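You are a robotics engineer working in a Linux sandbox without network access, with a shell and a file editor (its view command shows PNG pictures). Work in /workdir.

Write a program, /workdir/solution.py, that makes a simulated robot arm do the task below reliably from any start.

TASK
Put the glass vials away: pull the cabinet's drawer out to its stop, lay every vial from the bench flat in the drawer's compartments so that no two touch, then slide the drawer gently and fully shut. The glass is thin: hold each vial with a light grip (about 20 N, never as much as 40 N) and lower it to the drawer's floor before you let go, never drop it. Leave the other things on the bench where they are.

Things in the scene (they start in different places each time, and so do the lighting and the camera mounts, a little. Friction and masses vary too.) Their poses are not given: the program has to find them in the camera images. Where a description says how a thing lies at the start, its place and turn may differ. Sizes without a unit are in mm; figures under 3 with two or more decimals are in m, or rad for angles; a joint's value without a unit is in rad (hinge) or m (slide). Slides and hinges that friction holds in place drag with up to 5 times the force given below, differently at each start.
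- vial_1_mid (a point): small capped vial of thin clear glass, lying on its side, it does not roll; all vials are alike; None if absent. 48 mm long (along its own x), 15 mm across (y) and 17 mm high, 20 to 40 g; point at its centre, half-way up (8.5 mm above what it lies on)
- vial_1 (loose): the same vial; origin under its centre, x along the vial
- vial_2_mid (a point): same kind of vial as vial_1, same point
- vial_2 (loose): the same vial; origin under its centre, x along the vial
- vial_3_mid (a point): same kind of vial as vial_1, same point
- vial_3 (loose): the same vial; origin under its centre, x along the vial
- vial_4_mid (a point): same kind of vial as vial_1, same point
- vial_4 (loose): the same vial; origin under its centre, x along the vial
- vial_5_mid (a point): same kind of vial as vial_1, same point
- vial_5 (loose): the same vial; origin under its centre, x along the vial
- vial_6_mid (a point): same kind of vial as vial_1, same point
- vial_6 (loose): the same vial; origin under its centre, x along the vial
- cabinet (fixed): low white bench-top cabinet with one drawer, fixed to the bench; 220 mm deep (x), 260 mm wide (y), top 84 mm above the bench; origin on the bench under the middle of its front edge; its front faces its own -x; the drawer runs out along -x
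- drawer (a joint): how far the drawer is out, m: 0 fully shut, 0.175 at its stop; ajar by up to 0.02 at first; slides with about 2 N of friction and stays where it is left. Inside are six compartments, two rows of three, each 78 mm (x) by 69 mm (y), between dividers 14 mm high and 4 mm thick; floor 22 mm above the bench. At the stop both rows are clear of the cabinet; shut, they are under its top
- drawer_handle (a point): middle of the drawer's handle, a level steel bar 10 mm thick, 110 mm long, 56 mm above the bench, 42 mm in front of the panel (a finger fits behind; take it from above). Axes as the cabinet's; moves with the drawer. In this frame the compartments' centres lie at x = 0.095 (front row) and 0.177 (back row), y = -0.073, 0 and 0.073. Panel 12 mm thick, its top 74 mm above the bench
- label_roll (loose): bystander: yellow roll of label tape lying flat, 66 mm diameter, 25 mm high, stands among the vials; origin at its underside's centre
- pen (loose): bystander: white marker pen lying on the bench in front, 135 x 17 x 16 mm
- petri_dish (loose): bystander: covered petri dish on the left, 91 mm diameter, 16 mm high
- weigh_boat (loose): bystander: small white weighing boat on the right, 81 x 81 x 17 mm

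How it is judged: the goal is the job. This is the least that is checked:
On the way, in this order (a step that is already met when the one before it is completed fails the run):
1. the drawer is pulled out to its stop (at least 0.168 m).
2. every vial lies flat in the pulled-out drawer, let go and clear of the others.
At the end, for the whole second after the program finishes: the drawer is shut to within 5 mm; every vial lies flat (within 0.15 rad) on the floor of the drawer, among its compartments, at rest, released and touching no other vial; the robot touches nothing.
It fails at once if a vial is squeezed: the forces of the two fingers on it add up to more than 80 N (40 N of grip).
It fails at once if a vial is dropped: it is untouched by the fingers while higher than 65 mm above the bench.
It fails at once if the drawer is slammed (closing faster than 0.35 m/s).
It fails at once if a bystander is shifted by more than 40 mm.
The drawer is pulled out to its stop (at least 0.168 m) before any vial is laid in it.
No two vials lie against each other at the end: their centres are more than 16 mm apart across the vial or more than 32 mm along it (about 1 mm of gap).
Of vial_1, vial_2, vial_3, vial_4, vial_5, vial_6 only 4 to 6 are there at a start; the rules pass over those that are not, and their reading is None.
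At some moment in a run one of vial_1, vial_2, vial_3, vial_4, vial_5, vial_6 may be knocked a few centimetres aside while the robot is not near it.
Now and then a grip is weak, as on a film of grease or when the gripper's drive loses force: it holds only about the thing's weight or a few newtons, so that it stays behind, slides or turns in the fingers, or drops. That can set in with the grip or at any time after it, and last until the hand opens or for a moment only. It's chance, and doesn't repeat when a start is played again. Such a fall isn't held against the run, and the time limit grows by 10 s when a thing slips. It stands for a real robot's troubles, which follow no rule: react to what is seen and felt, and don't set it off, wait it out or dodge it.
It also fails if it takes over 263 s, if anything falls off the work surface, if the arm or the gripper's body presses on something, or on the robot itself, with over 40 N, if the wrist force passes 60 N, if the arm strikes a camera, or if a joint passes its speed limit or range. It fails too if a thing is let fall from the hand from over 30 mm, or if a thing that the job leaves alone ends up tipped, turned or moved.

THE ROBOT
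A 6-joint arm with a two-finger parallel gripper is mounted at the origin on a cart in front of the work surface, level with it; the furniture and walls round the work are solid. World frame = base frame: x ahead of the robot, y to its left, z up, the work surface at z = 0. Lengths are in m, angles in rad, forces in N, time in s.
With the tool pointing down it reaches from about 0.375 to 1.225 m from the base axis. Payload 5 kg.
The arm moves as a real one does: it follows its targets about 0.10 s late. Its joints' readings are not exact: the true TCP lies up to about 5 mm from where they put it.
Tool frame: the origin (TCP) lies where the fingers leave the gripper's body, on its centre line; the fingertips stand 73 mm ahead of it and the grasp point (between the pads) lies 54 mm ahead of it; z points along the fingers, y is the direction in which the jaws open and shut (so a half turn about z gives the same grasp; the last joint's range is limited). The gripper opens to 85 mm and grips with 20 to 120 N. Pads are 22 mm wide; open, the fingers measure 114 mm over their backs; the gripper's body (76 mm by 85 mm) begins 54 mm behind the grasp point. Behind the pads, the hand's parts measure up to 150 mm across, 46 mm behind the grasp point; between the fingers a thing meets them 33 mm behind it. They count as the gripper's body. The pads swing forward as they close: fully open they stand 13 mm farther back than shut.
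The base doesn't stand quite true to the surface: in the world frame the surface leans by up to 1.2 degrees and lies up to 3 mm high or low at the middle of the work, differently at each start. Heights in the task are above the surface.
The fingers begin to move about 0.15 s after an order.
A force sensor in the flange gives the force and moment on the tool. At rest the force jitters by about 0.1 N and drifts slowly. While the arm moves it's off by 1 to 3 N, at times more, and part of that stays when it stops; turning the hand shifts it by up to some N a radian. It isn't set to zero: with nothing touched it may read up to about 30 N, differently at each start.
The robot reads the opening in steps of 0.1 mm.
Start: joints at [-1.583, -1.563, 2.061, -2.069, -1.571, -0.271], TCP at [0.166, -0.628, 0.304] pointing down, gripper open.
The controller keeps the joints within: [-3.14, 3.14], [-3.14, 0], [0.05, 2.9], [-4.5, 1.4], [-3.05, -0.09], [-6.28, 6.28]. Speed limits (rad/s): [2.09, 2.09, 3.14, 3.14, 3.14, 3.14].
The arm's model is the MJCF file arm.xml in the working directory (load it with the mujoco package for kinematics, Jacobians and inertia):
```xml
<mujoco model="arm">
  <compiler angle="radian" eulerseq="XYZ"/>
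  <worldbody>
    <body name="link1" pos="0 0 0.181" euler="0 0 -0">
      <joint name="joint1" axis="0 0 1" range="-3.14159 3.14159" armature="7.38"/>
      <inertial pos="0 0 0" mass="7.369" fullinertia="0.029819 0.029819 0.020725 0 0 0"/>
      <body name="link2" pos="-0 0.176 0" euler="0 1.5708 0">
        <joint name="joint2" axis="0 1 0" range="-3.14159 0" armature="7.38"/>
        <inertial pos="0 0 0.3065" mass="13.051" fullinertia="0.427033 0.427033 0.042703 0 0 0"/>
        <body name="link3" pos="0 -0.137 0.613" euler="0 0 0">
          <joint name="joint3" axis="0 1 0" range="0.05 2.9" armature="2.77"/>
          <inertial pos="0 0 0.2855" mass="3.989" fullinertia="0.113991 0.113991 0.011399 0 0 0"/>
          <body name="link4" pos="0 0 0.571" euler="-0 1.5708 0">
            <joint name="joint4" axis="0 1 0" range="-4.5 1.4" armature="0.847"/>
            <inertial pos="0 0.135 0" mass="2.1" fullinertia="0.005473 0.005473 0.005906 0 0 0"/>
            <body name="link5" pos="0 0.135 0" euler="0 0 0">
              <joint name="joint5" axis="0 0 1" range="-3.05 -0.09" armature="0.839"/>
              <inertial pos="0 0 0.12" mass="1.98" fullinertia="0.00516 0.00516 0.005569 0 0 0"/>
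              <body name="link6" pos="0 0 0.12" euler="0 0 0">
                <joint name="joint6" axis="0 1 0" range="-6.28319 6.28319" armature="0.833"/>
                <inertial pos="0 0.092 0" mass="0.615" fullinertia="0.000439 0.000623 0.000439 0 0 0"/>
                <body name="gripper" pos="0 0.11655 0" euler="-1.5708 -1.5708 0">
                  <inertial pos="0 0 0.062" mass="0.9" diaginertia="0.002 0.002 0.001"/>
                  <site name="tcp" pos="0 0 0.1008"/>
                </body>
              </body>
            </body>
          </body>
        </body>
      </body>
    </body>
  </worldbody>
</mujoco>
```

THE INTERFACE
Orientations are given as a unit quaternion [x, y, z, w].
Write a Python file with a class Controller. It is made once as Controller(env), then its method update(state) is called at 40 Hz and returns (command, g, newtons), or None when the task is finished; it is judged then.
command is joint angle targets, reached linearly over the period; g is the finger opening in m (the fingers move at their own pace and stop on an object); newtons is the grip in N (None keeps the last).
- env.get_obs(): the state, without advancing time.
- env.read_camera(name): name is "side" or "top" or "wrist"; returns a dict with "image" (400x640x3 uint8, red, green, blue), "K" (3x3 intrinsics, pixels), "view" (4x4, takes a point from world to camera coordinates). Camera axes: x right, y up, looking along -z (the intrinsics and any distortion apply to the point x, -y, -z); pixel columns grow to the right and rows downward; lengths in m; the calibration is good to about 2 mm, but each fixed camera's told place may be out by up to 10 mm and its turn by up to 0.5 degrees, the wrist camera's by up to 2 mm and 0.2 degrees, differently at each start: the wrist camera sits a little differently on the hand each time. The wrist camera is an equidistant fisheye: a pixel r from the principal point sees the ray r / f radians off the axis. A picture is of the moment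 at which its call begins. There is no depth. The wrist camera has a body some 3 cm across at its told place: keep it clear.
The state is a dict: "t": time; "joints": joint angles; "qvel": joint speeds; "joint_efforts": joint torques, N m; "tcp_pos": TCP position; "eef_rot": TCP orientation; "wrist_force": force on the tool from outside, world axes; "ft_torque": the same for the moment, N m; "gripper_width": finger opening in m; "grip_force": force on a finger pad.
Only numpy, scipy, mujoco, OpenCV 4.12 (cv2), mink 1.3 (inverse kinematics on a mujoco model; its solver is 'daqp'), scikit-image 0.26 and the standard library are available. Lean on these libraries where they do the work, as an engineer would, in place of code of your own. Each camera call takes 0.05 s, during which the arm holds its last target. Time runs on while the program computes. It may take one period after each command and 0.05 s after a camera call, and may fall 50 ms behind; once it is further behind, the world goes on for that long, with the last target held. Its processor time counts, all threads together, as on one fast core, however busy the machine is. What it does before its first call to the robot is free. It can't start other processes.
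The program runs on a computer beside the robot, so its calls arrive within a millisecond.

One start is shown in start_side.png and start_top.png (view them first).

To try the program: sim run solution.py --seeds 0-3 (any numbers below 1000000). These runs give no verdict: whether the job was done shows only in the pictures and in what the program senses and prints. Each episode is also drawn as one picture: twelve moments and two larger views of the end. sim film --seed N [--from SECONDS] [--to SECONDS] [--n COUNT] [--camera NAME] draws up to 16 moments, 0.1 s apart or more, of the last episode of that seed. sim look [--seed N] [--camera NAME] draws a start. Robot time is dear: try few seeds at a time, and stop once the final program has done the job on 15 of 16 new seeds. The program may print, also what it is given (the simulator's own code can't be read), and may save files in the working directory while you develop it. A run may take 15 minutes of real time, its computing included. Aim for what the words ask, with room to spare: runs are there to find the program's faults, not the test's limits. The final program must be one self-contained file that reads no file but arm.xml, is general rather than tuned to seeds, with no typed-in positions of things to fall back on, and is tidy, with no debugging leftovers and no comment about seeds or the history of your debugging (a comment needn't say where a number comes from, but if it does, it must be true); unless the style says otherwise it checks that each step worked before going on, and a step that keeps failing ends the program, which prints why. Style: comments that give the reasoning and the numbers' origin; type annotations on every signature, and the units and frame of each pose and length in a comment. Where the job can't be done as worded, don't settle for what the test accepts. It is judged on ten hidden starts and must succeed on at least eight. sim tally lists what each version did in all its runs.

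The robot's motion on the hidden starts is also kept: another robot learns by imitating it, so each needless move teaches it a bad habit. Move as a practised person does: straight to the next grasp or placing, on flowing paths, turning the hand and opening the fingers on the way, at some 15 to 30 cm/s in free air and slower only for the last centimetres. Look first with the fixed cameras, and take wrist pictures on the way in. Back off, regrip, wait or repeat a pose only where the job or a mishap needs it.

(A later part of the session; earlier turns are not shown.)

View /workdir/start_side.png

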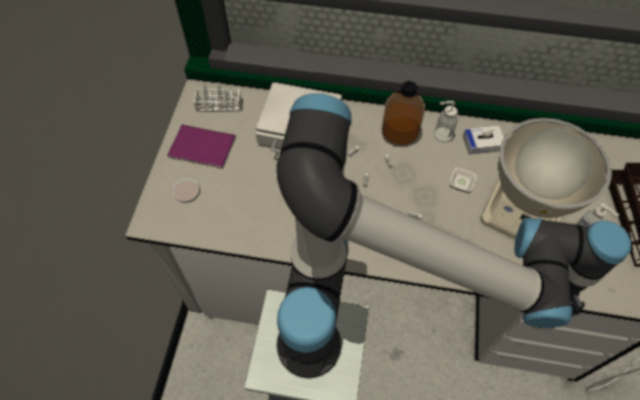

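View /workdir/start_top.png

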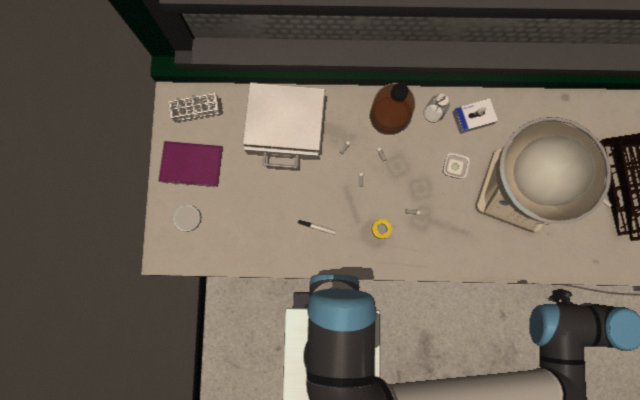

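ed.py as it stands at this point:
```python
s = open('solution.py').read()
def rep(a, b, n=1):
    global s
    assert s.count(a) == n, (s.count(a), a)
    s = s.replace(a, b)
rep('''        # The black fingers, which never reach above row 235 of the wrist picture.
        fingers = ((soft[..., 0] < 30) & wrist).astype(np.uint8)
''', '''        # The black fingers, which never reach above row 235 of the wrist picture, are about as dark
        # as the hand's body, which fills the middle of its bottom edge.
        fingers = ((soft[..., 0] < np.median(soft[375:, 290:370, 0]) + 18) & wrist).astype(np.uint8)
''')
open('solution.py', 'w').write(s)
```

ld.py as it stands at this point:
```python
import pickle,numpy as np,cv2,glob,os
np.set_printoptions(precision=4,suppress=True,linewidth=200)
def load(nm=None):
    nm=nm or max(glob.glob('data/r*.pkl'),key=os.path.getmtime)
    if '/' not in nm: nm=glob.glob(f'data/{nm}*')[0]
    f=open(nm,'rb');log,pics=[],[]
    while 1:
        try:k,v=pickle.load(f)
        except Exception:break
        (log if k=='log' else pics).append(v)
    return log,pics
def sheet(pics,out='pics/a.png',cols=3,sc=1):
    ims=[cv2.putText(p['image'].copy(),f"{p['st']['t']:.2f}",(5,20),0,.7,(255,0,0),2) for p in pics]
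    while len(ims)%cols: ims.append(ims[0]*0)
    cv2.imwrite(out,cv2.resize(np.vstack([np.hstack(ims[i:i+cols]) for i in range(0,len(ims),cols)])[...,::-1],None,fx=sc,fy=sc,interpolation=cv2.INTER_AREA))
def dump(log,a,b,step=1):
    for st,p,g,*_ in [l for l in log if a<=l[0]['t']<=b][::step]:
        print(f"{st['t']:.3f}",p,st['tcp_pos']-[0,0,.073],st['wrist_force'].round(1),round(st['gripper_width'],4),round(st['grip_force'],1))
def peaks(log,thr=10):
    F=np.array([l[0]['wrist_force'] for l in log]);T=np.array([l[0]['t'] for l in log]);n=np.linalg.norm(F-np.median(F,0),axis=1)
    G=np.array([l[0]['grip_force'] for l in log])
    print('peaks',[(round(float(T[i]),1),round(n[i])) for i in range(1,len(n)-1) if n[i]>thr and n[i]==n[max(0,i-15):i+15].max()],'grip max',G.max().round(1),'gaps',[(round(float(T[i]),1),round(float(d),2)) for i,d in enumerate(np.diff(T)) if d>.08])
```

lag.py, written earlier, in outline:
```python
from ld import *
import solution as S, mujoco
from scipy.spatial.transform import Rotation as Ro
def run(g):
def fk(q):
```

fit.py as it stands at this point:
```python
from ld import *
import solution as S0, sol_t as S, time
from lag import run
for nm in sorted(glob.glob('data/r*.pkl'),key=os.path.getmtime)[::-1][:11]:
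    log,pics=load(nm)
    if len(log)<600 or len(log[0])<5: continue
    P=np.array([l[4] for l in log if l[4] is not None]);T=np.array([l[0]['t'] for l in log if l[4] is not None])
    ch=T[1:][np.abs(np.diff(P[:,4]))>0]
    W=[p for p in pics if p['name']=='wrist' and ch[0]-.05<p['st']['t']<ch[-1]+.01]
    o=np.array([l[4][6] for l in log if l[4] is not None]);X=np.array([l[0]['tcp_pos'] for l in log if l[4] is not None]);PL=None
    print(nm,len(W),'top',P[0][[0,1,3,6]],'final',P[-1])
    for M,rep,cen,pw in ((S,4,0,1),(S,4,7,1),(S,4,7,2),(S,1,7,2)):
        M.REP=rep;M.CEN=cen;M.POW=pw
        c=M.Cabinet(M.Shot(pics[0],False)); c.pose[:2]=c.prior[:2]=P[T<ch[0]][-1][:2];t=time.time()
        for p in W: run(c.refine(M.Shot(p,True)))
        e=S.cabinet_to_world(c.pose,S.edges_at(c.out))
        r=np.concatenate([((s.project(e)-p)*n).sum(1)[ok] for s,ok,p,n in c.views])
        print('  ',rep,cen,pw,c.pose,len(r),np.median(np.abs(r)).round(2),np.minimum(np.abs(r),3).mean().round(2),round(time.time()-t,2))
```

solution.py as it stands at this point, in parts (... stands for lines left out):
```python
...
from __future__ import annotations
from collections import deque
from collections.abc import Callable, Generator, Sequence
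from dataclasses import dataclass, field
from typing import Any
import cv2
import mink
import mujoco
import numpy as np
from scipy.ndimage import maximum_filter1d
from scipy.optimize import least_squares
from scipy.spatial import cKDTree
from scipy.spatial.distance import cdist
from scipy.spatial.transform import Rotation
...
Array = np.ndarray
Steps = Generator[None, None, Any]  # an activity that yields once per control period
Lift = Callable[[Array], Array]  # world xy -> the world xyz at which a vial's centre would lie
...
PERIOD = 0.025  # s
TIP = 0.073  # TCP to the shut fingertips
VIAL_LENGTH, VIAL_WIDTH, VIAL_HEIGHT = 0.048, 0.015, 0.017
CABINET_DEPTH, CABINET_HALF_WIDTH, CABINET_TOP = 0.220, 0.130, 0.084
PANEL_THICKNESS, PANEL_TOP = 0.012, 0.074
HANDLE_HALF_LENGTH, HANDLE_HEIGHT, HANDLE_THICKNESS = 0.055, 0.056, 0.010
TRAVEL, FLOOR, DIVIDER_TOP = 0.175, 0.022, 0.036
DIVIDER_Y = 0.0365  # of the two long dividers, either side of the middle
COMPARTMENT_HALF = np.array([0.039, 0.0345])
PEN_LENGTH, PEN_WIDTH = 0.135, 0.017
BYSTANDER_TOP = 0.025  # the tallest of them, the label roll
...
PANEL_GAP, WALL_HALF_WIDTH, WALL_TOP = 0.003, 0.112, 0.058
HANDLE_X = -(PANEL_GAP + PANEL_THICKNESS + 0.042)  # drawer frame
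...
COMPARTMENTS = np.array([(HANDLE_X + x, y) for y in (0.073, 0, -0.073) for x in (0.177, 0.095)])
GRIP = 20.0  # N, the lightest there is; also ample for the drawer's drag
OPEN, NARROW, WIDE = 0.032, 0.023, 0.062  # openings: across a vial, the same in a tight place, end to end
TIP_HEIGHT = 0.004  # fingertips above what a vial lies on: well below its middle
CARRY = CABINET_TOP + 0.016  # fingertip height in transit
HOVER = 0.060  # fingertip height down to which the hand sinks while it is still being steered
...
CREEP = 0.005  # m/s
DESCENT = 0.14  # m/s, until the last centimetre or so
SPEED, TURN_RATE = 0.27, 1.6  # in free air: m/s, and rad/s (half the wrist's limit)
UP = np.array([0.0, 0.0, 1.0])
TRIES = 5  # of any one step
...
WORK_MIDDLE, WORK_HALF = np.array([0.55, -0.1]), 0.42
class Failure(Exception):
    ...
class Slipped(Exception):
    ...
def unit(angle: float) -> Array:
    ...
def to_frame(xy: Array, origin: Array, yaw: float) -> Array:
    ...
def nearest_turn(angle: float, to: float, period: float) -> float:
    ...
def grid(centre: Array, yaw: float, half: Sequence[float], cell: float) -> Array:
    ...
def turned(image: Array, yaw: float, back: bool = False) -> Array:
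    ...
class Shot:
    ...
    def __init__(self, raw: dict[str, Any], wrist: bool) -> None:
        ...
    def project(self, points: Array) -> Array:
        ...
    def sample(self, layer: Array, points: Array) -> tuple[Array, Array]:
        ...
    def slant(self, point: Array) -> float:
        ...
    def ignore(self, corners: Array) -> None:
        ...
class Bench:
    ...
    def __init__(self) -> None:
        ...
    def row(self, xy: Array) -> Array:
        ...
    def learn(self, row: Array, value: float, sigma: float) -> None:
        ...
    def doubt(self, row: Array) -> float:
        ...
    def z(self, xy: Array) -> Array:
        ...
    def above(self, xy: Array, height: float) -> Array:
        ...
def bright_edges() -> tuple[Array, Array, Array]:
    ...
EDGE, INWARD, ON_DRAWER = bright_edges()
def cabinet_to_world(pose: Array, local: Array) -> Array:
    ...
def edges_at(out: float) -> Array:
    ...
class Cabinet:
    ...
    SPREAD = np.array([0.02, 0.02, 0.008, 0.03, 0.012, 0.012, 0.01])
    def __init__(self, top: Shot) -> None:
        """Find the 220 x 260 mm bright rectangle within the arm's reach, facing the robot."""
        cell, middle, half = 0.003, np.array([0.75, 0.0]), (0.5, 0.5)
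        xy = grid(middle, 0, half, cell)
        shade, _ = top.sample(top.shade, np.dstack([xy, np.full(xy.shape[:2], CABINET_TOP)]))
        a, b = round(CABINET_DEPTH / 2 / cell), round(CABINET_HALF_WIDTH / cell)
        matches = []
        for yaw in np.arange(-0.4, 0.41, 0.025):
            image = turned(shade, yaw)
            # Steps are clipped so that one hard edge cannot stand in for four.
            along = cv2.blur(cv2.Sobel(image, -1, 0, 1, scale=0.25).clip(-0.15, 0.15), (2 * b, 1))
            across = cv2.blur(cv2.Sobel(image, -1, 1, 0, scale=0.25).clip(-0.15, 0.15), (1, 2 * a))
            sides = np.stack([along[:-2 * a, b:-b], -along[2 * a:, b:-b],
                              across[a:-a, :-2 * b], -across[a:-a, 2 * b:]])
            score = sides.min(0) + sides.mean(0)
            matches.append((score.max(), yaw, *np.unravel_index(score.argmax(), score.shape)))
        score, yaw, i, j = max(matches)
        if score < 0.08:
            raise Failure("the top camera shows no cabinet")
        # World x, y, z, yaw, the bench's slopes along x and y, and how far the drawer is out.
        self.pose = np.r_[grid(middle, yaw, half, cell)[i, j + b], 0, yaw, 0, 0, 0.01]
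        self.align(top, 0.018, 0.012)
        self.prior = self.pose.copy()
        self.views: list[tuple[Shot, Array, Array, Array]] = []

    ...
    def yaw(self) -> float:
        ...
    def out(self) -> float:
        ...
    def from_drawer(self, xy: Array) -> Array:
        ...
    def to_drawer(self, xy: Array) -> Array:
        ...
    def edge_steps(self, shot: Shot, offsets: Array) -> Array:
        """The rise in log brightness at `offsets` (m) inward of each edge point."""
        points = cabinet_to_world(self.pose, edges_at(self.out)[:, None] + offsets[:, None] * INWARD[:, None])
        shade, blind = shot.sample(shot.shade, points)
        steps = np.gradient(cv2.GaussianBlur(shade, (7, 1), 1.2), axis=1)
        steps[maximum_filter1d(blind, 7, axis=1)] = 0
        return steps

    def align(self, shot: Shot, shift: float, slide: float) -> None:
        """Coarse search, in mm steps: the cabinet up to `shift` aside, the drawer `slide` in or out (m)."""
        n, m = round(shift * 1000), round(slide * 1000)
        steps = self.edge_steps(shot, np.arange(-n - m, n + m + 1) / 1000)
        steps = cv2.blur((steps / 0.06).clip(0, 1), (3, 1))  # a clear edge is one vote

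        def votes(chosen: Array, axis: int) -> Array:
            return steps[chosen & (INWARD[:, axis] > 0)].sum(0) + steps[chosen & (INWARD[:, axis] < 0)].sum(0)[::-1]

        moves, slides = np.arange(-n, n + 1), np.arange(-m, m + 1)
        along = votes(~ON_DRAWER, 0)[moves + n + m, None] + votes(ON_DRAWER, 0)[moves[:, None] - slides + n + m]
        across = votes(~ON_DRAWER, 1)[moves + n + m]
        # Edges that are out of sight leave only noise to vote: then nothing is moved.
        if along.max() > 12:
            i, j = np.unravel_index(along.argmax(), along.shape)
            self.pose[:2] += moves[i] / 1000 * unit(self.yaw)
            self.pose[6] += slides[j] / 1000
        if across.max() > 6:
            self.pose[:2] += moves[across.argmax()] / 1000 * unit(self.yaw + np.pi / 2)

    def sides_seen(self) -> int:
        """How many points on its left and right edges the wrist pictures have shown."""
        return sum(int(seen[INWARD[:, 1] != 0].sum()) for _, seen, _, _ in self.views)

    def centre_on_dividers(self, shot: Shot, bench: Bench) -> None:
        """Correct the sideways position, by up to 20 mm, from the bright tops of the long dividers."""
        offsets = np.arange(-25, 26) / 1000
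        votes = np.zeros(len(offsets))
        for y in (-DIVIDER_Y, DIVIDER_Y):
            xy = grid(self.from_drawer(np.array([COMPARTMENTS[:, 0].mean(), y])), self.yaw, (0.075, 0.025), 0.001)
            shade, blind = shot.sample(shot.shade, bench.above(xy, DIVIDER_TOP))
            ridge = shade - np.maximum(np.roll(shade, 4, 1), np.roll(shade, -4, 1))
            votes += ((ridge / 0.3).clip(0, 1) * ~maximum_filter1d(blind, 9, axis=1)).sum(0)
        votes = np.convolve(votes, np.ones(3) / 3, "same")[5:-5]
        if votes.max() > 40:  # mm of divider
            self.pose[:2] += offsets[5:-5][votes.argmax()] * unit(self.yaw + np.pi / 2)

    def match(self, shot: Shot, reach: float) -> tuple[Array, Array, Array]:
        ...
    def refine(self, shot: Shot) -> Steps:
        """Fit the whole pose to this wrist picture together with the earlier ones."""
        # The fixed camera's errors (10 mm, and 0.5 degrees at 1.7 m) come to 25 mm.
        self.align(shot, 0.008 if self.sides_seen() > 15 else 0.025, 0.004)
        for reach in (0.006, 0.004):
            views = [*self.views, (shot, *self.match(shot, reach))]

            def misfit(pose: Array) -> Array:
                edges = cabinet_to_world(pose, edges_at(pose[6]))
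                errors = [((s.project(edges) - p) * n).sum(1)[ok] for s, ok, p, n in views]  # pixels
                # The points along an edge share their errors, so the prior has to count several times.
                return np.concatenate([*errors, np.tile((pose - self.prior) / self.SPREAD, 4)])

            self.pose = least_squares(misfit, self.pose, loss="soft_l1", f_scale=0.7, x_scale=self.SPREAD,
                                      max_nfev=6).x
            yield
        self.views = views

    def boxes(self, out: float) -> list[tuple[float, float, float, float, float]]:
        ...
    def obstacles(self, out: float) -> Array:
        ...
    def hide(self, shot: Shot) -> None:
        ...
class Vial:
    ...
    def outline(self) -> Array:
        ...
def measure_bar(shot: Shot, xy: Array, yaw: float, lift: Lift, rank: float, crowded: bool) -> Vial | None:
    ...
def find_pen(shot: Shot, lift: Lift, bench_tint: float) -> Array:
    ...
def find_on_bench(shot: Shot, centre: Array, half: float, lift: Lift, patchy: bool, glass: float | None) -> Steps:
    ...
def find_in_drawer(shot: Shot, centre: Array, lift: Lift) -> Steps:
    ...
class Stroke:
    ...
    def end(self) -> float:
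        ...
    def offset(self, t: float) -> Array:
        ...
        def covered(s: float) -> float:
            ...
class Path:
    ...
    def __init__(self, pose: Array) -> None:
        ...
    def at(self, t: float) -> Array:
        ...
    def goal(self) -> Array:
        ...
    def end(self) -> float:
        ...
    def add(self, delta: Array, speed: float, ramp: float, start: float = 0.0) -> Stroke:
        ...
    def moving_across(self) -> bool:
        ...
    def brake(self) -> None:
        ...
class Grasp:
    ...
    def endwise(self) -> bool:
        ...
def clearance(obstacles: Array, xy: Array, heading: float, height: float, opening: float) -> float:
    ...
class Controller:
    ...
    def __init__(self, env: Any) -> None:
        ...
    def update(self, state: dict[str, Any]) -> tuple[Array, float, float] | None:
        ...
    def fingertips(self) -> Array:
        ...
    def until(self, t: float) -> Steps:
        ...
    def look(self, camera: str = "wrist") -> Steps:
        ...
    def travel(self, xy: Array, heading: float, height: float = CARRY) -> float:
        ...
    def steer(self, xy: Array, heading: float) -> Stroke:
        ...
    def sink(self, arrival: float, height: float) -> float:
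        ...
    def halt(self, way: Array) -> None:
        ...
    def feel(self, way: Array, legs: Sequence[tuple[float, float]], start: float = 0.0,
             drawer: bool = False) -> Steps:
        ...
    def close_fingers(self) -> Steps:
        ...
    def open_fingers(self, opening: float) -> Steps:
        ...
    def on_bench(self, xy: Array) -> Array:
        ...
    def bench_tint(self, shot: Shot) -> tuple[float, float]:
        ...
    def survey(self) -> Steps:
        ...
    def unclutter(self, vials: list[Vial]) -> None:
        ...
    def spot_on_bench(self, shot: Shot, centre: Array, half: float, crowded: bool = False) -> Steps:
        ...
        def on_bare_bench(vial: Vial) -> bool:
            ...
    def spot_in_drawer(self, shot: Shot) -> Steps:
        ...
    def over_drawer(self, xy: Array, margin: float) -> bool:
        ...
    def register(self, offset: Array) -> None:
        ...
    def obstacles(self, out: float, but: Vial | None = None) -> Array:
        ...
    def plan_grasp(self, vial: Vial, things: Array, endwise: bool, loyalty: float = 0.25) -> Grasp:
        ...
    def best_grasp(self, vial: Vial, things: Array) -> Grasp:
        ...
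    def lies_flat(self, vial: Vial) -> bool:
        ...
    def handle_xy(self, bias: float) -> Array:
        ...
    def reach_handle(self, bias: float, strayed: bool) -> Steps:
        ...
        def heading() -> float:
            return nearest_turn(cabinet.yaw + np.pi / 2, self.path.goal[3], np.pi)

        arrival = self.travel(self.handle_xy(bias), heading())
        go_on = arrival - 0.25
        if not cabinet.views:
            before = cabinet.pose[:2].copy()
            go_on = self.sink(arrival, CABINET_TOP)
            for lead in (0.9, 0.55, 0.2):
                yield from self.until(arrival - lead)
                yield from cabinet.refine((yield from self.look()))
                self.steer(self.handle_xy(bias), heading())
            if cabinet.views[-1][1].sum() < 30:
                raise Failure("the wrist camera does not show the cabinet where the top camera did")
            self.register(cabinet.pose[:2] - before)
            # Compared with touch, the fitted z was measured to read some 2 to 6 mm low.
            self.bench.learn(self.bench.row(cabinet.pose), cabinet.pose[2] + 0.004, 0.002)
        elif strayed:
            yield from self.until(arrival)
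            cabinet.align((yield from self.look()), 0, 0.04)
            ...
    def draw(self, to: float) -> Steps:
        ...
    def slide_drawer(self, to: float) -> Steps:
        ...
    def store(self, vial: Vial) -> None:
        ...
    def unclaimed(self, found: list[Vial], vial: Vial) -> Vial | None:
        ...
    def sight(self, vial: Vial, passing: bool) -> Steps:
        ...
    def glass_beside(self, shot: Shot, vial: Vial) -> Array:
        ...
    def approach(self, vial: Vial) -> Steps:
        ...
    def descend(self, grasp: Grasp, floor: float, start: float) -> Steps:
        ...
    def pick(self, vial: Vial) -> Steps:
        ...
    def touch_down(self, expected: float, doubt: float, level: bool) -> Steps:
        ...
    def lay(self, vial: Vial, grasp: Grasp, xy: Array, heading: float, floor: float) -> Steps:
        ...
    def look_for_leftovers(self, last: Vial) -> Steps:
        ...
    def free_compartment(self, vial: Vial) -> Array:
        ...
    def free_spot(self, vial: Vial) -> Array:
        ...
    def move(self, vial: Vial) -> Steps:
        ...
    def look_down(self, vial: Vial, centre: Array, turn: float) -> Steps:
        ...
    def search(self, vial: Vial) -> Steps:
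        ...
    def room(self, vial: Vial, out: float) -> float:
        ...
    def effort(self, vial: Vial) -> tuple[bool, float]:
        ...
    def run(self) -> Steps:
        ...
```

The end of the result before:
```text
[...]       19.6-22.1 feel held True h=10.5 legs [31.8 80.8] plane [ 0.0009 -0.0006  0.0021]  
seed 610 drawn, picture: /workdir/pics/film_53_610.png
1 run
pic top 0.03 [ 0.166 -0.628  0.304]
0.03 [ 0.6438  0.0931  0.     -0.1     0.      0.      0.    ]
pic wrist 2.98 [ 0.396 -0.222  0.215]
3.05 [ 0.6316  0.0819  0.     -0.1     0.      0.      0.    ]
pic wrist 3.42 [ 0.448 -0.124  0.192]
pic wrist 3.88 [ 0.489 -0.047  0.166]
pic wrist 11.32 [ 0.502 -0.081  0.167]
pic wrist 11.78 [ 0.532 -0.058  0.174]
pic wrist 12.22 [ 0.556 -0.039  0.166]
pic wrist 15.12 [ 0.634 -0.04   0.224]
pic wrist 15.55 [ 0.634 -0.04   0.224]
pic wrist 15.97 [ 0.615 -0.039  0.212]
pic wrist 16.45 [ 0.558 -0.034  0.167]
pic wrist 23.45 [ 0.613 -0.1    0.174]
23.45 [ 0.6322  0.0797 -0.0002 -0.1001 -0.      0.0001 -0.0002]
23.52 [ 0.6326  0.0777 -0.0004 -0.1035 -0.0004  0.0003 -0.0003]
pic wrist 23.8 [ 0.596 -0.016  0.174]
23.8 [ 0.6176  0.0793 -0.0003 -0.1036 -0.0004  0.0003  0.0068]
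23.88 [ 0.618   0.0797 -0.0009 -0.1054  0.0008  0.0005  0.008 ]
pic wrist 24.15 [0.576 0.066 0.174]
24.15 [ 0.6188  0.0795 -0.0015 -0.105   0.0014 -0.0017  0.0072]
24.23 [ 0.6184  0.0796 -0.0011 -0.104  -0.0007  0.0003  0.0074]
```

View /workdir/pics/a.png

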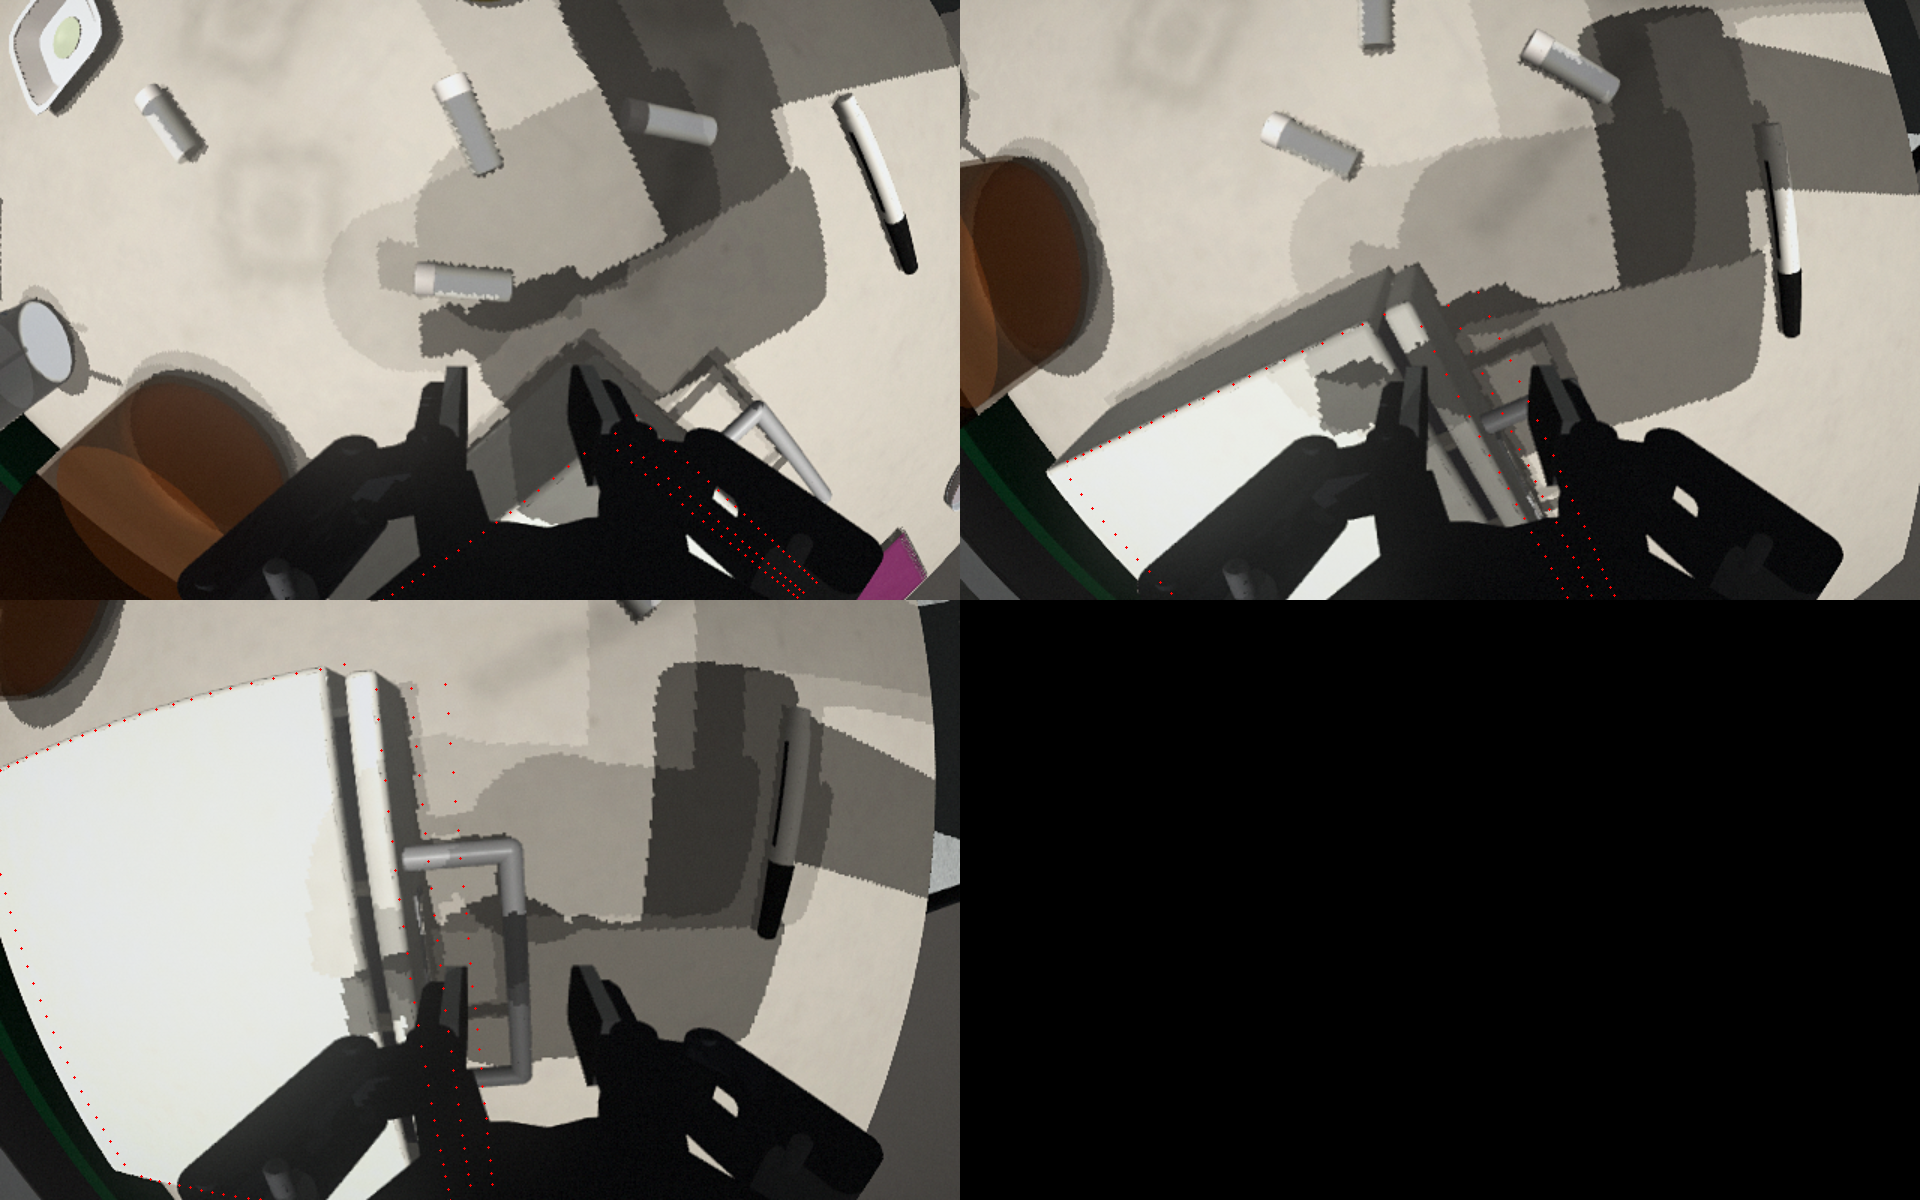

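```bash
cd /workdir && cp solution.py bak6.py && cat > ed.py <<'EOF'
s = open('solution.py').read()
def rep(a, b, n=1):
    global s
    assert s.count(a) == n, (s.count(a), a)
    s = s.replace(a, b)
rep('''    def align(self, shot: Shot, shift: float, slide: float) -> None:
        """Coarse search, in mm steps: the cabinet up to `shift` aside, the drawer `slide` in or out (m)."""
        n, m = round(shift * 1000), round(slide * 1000)
''', '''    def align(self, shot: Shot, shift: float, aside: float, slide: float) -> None:
        """Coarse search, in mm steps: the cabinet up to `shift` along its x and `aside` along its y
        (no more than `shift`), the drawer up to `slide` in or out (m)."""
        n, m = round(shift * 1000), round(slide * 1000)
''')
rep("across = votes(~ON_DRAWER, 1)[moves + n + m]", "across = votes(~ON_DRAWER, 1)[moves + n + m] * (np.abs(moves) <= aside * 1000)")
rep("self.align(top, 0.018, 0.012)", "self.align(top, 0.018, 0.018, 0.012)")
rep("self.look()), 0, 0.04)", "self.look()), 0, 0, 0.04)")
rep('''        self.align(shot, 0.008 if self.sides_seen() > 15 else 0.025, 0.004)
''', '''        before, self.pose[6] = self.pose[:2].copy(), self.prior[6]
        self.align(shot, 0.025, 0.008 if self.points_seen(INWARD[:, 1] != 0) > 15 else 0.025, 0.005)
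        # Half hidden, the panel's front can pass for the cabinet's. Each picture is closer than the
        # last, so it overrules those that it contradicts.
        if abs((self.pose[:2] - before) @ unit(self.yaw)) > 0.008:
            self.views = []
''')
a = s.index("    def sides_seen("); b = s.index("    def centre_on_dividers(")
s = s[:a] + '''    def points_seen(self, chosen: Array) -> int:
        """How many of the `chosen` edge points the wrist pictures have shown, all told."""
        return sum(int(seen[chosen].sum()) for _, seen, _, _ in self.views)

''' + s[b:]
open('solution.py', 'w').write(s)
EOF
python ed.py; cat > fit.py <<'EOF'
from ld import *
import solution as S, bak6 as B, time
from lag import run
for nm in sorted(glob.glob('data/r*.pkl'),key=os.path.getmtime)[::-1][:21]:
    log,pics=load(nm)
    if len(log)<600 or len(log[0])<5: continue
    P=np.array([l[4] for l in log if l[4] is not None]);T=np.array([l[0]['t'] for l in log if l[4] is not None])
    ch=T[1:][np.abs(np.diff(P[:,4]))>0]
    W=[p for p in pics if p['name']=='wrist' and ch[0]-.05<p['st']['t']<ch[-1]+.01]
    print(nm,len(W),'final',P[-1][[0,1,3]])
    for M in (B,S):
        c=M.Cabinet(M.Shot(pics[0],False)); c.pose[:2]=c.prior[:2]=P[T<ch[0]][-1][:2]
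        for p in W: run(c.refine(M.Shot(p,True)))
        s,ok,p,n=c.views[-1];r=np.abs(((s.project(S.cabinet_to_world(c.pose,S.edges_at(c.out)))-p)*n).sum(1))
        print('  ',c.pose,len(c.views),ok.reshape(6,24).sum(1),(ok&(r<2.5)).reshape(6,24).sum(1))
EOF
python fit.py; python -c "
from ld import *
log,p=load('r36160');dump(log,13.6,14.4,2);print([(round(l[0]['t'],2),round(l[0]['grip_force'],1)) for l in log if 17.8<l[0]['t']<20][::3])"
```

```text
data/r36160_957.pkl 3 final [ 0.6184  0.0796 -0.104 ]
   [ 0.6359  0.0777 -0.0017 -0.1044  0.0034 -0.0011  0.001 ] 3 [15  2 21  1 13 14] [15  2 21  1 13 14]
   [ 0.6368  0.0773 -0.0029 -0.102   0.0086 -0.0001  0.0016] 1 [15  2 21  1 12 14] [15  2 21  1 12 14]
data/r34997_289.pkl 2 final [0.5895 0.054  0.0252]
   [ 0.5872  0.055  -0.0017  0.0251  0.015   0.003   0.0159] 2 [16  1 18  8 13 16] [16  1 16  8 13 14]
   [ 0.5872  0.055  -0.0016  0.025   0.0151  0.0029  0.0159] 2 [16  1 18  8 13 16] [16  1 16  8 13 14]
data/r34997_288.pkl 3 final [0.583  0.2162 0.0276]
   [ 0.5819  0.2172 -0.0067  0.0276 -0.0029 -0.0087  0.0152] 3 [16 12 20 11 18 17] [16 12 19 11 16 17]
   [ 0.5817  0.2173 -0.0065  0.028  -0.0038 -0.0073  0.0151] 3 [16 11 20 10 18 17] [16 11 19 10 16 17]
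data/r30063_57.pkl 3 final [0.5824 0.2163 0.0285]
   [ 0.5816  0.2173 -0.0061  0.0285 -0.0033 -0.007   0.0151] 3 [16 10 19 11 18 17] [16 10 19  9 17 17]
   [ 0.5815  0.2173 -0.0061  0.0284 -0.0033 -0.0068  0.0151] 3 [16 10 19 11 18 17] [16 10 19 10 17 17]
data/r29415_767.pkl 3 final [0.6172 0.109  0.0261]
   [ 0.6164  0.114  -0.0028  0.026   0.0096  0.0002  0.002 ] 3 [16  1 20 12 19 18] [16  1 20 12 17 18]
   [ 0.6165  0.114  -0.0029  0.0259  0.0097  0.0002  0.002 ] 3 [16  1 20 12 19 18] [16  1 20 12 17 18]
data/r29415_766.pkl 3 final [ 0.65    0.0659 -0.0557]
   [ 0.6488  0.0678 -0.0039 -0.0554  0.0094 -0.0021  0.0133] 3 [15  0 19  7 19 18] [15  0 19  7 19 18]
   [ 0.6488  0.0678 -0.0039 -0.0554  0.0094 -0.0021  0.0133] 3 [15  0 19  7 19 18] [15  0 19  7 19 18]
data/r27472_345.pkl 3 final [0.6028 0.1141 0.1174]
   [ 0.6013  0.115  -0.0001  0.1168  0.0074 -0.0085  0.0142] 3 [15  1 17 13 19 16] [15  1 17 13 19 15]
   [ 0.6013  0.115  -0.0001  0.1168  0.0074 -0.0085  0.0142] 3 [15  1 17 13 19 16] [15  1 17 13 19 15]
data/r27222_224.pkl 3 final [ 0.6938  0.0538 -0.0277]
   [ 0.6936  0.0562 -0.0012 -0.0296  0.0077 -0.0112  0.0025] 3 [17  1 20  2 14 16] [17  1 20  2 14 16]
   [ 0.693   0.0567  0.0001 -0.028   0.0054 -0.0029  0.0024] 3 [17  1 20  0 14 16] [17  1 20  0 14 16]
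data/r26736_951.pkl 2 final [ 0.6848  0.0738 -0.0753]
   [ 0.6837  0.0772 -0.0039 -0.0783 -0.0059 -0.0022  0.0127] 2 [17  1 18  1 14 18] [17  1 18  1 14 18]
   [ 0.6837  0.0772 -0.0039 -0.0783 -0.0058 -0.0022  0.0127] 2 [17  1 18  1 14 18] [17  1 18  1 14 18]
data/r26736_950.pkl 3 final [0.5917 0.1129 0.1268]
   [ 0.5958  0.1146  0.004   0.1247 -0.0113 -0.0006  0.0135] 3 [15  9 16  7 11 13] [14  9 16  7  0 13]
   [ 0.5958  0.1146  0.004   0.1247 -0.0108 -0.0009  0.0135] 3 [15  9 15  7 11 13] [14  9 15  7  0 13]
data/r26501_837.pkl 3 final [0.6606 0.1628 0.0361]
   [ 0.6602  0.1659 -0.0049  0.0356  0.007   0.01    0.0114] 3 [16  5 20 10 18 18] [16  5 20 10 18 14]
   [ 0.6602  0.1659 -0.0049  0.0357  0.007   0.01    0.0114] 3 [16  5 20 10 18 18] [16  5 20 10 18 14]
data/r26501_838.pkl 3 final [ 0.6565  0.1515 -0.0711]
   [ 0.6575  0.155  -0.0005 -0.0733  0.0174 -0.0072  0.0094] 3 [16  1 19  6 18 17] [16  1 19  6 18 16]
   [ 0.6575  0.155  -0.0005 -0.0733  0.0175 -0.0071  0.0094] 3 [16  1 19  6 18 17] [16  1 19  6 18 16]
data/r26042_686.pkl 2 final [ 0.6269  0.0883 -0.0579]
   [ 0.6269  0.0909 -0.003  -0.0597 -0.0012  0.0011  0.0038] 2 [16  0 19  0 14 16] [15  0 19  0 13 16]
   [ 0.6269  0.0909 -0.003  -0.0597 -0.0013  0.001   0.0038] 2 [16  0 19  0 14 16] [15  0 19  0 14 16]
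data/r25841_656.pkl 3 final [ 0.6953  0.0512 -0.0153]
   [ 0.694   0.0509 -0.0051 -0.0192 -0.0193 -0.0006  0.0175] 3 [16  1  0 16 16 15] [16  1  0 16 16 11]
   [ 0.694   0.0509 -0.0052 -0.0177 -0.0211  0.0002  0.0175] 3 [16  1  0 15 16 15] [16  1  0 15 16 14]
data/r25186_450.pkl 3 final [ 0.6944  0.0354 -0.0161]
   [ 0.6915  0.0522 -0.0049 -0.0167 -0.0462  0.0033  0.0177] 3 [18  0  0 14 18 16] [18  0  0 13 18 16]
   [ 0.6915  0.0522 -0.0049 -0.0161 -0.0466  0.0039  0.0177] 3 [18  0  0 14 17 16] [18  0  0 13 17 16]
data/r24915_326.pkl 3 final [ 0.6348  0.15   -0.0996]
   [ 0.6344  0.1504 -0.0054 -0.1013 -0.0013 -0.0071  0.0104] 3 [16  0 20  7 18 17] [16  0 20  7 18 14]
   [ 0.6344  0.1504 -0.0055 -0.1013 -0.0012 -0.007   0.0104] 3 [16  0 20  7 18 17] [16  0 20  7 18 15]
data/r24915_325.pkl 3 final [ 0.6504  0.1648 -0.0474]
   [ 0.649   0.1652 -0.0045 -0.0478  0.0034  0.0114 -0.0012] 3 [16  2 21  8 19 17] [16  2 21  7 19 16]
   [ 0.649   0.1652 -0.0045 -0.0478  0.0034  0.0116 -0.0012] 3 [16  2 21  8 19 17] [16  2 21  7 19 16]
data/r24737_297.pkl 2 final [0.6466 0.0595 0.011 ]
   [ 0.6454  0.0602  0.0007  0.0145  0.0037 -0.0044  0.003 ] 2 [16  1 19  0 14 17] [16  1 19  0 14 17]
   [ 0.6454  0.0602  0.0007  0.0145  0.0037 -0.0045  0.003 ] 2 [16  1 19  0 14 17] [16  1 19  0 14 17]
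data/r24417_168.pkl 3 final [0.6507 0.2221 0.1371]
   [ 0.6523  0.2221 -0.0073  0.1353  0.0044 -0.0009  0.0039] 3 [16  0 20 10 19 17] [16  0 20 10 19 17]
   [ 0.6524  0.2223 -0.0069  0.1365  0.0066  0.0035  0.004 ] 3 [16  0 20  7 19 17] [16  0 20  7 19 17]
13.600 [ 0.5579 -0.0328  0.005  -2.5779] [ 0.5579 -0.0328  0.005 ] [-1.4  0.7  4.5] 0.0561 0.0
13.650 [ 0.5579 -0.0328  0.005  -2.5779] [ 0.5579 -0.0328  0.005 ] [-1.6  1.1  4.9] 0.0489 0.0
13.700 [ 0.5579 -0.0328  0.005  -2.5779] [ 0.5581 -0.0328  0.0052] [-1.6  1.5  8.1] 0.0463 20.8
13.750 [ 0.5579 -0.0328  0.005  -2.5779] [ 0.5581 -0.0328  0.0052] [-1.1  1.2  7.8] 0.0463 20.7
13.800 [ 0.5579 -0.0328  0.0056 -2.5779] [ 0.5581 -0.0328  0.0052] [-1.3  1.   7.6] 0.0463 20.7
13.850 [ 0.5579 -0.0328  0.0075 -2.5779] [ 0.558  -0.0328  0.0052] [-1.6  1.   4.4] 0.0463 20.6
13.900 [ 0.5579 -0.0328  0.0114 -2.5779] [ 0.5579 -0.0327  0.0057] [-1.8  1.2  3.7] 0.0463 20.6
13.950 [ 0.5579 -0.0328  0.0175 -2.5779] [ 0.5578 -0.0327  0.0074] [-1.1  1.3  3.7] 0.0468 6.7
14.000 [ 0.5579 -0.0328  0.0256 -2.5779] [ 0.5577 -0.0327  0.0109] [-1.6  0.9  3.5] 0.0469 2.3
14.050 [ 0.5579 -0.0328  0.035  -2.5779] [ 0.5577 -0.0327  0.0163] [-1.9  0.4  3.8] 0.0468 0.1
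14.100 [ 0.5579 -0.0328  0.045  -2.5779] [ 0.5577 -0.0327  0.0237] [-2.4  1.   3.1] 0.0407 0.0
14.150 [ 0.558  -0.0328  0.0551 -2.5785] [ 0.5578 -0.0327  0.0326] [-2.2  0.4  4.2] 0.0328 0.0
14.200 [ 0.5584 -0.0328  0.0653 -2.5822] [ 0.5579 -0.0328  0.0423] [-2.2  1.1  4.5] 0.0248 0.0
14.250 [ 0.5596 -0.0329  0.076  -2.592 ] [ 0.5581 -0.0328  0.0523] [-1.4  0.6  4.8] 0.0168 0.0
14.300 [ 0.5616 -0.0331  0.0863 -2.6102] [ 0.5585 -0.0328  0.0625] [-1.5  1.2  5.8] 0.0227 0.0
14.350 [ 0.5649 -0.0334  0.0958 -2.6382] [ 0.5596 -0.0329  0.073 ] [-1.9  1.7  5.3] 0.0301 0.0
14.400 [ 0.5693 -0.0339  0.1039 -2.6766] [ 0.5616 -0.0331  0.0833] [-2.1  2.1  5.7] 0.0319 0.0
[(17.82, 0.0), (17.9, 20.6), (17.98, 20.6), (18.05, 20.6), (18.12, 20.6), (18.2, 20.6), (18.27, 20.6), (18.35, 20.6), (18.43, 20.6), (18.5, 20.6), (18.57, 20.6), (18.65, 20.9), (18.73, 6.6), (18.8, 2.3), (18.88, 25.3), (18.95, 25.3), (19.02, 25.3), (19.1, 25.3), (19.18, 25.3), (19.25, 25.3), (19.32, 25.3), (19.4, 25.3), (19.48, 25.3), (19.55, 25.3), (19.62, 25.3), (19.7, 25.3), (19.77, 25.3), (19.85, 25.3), (19.93, 25.3)]
```

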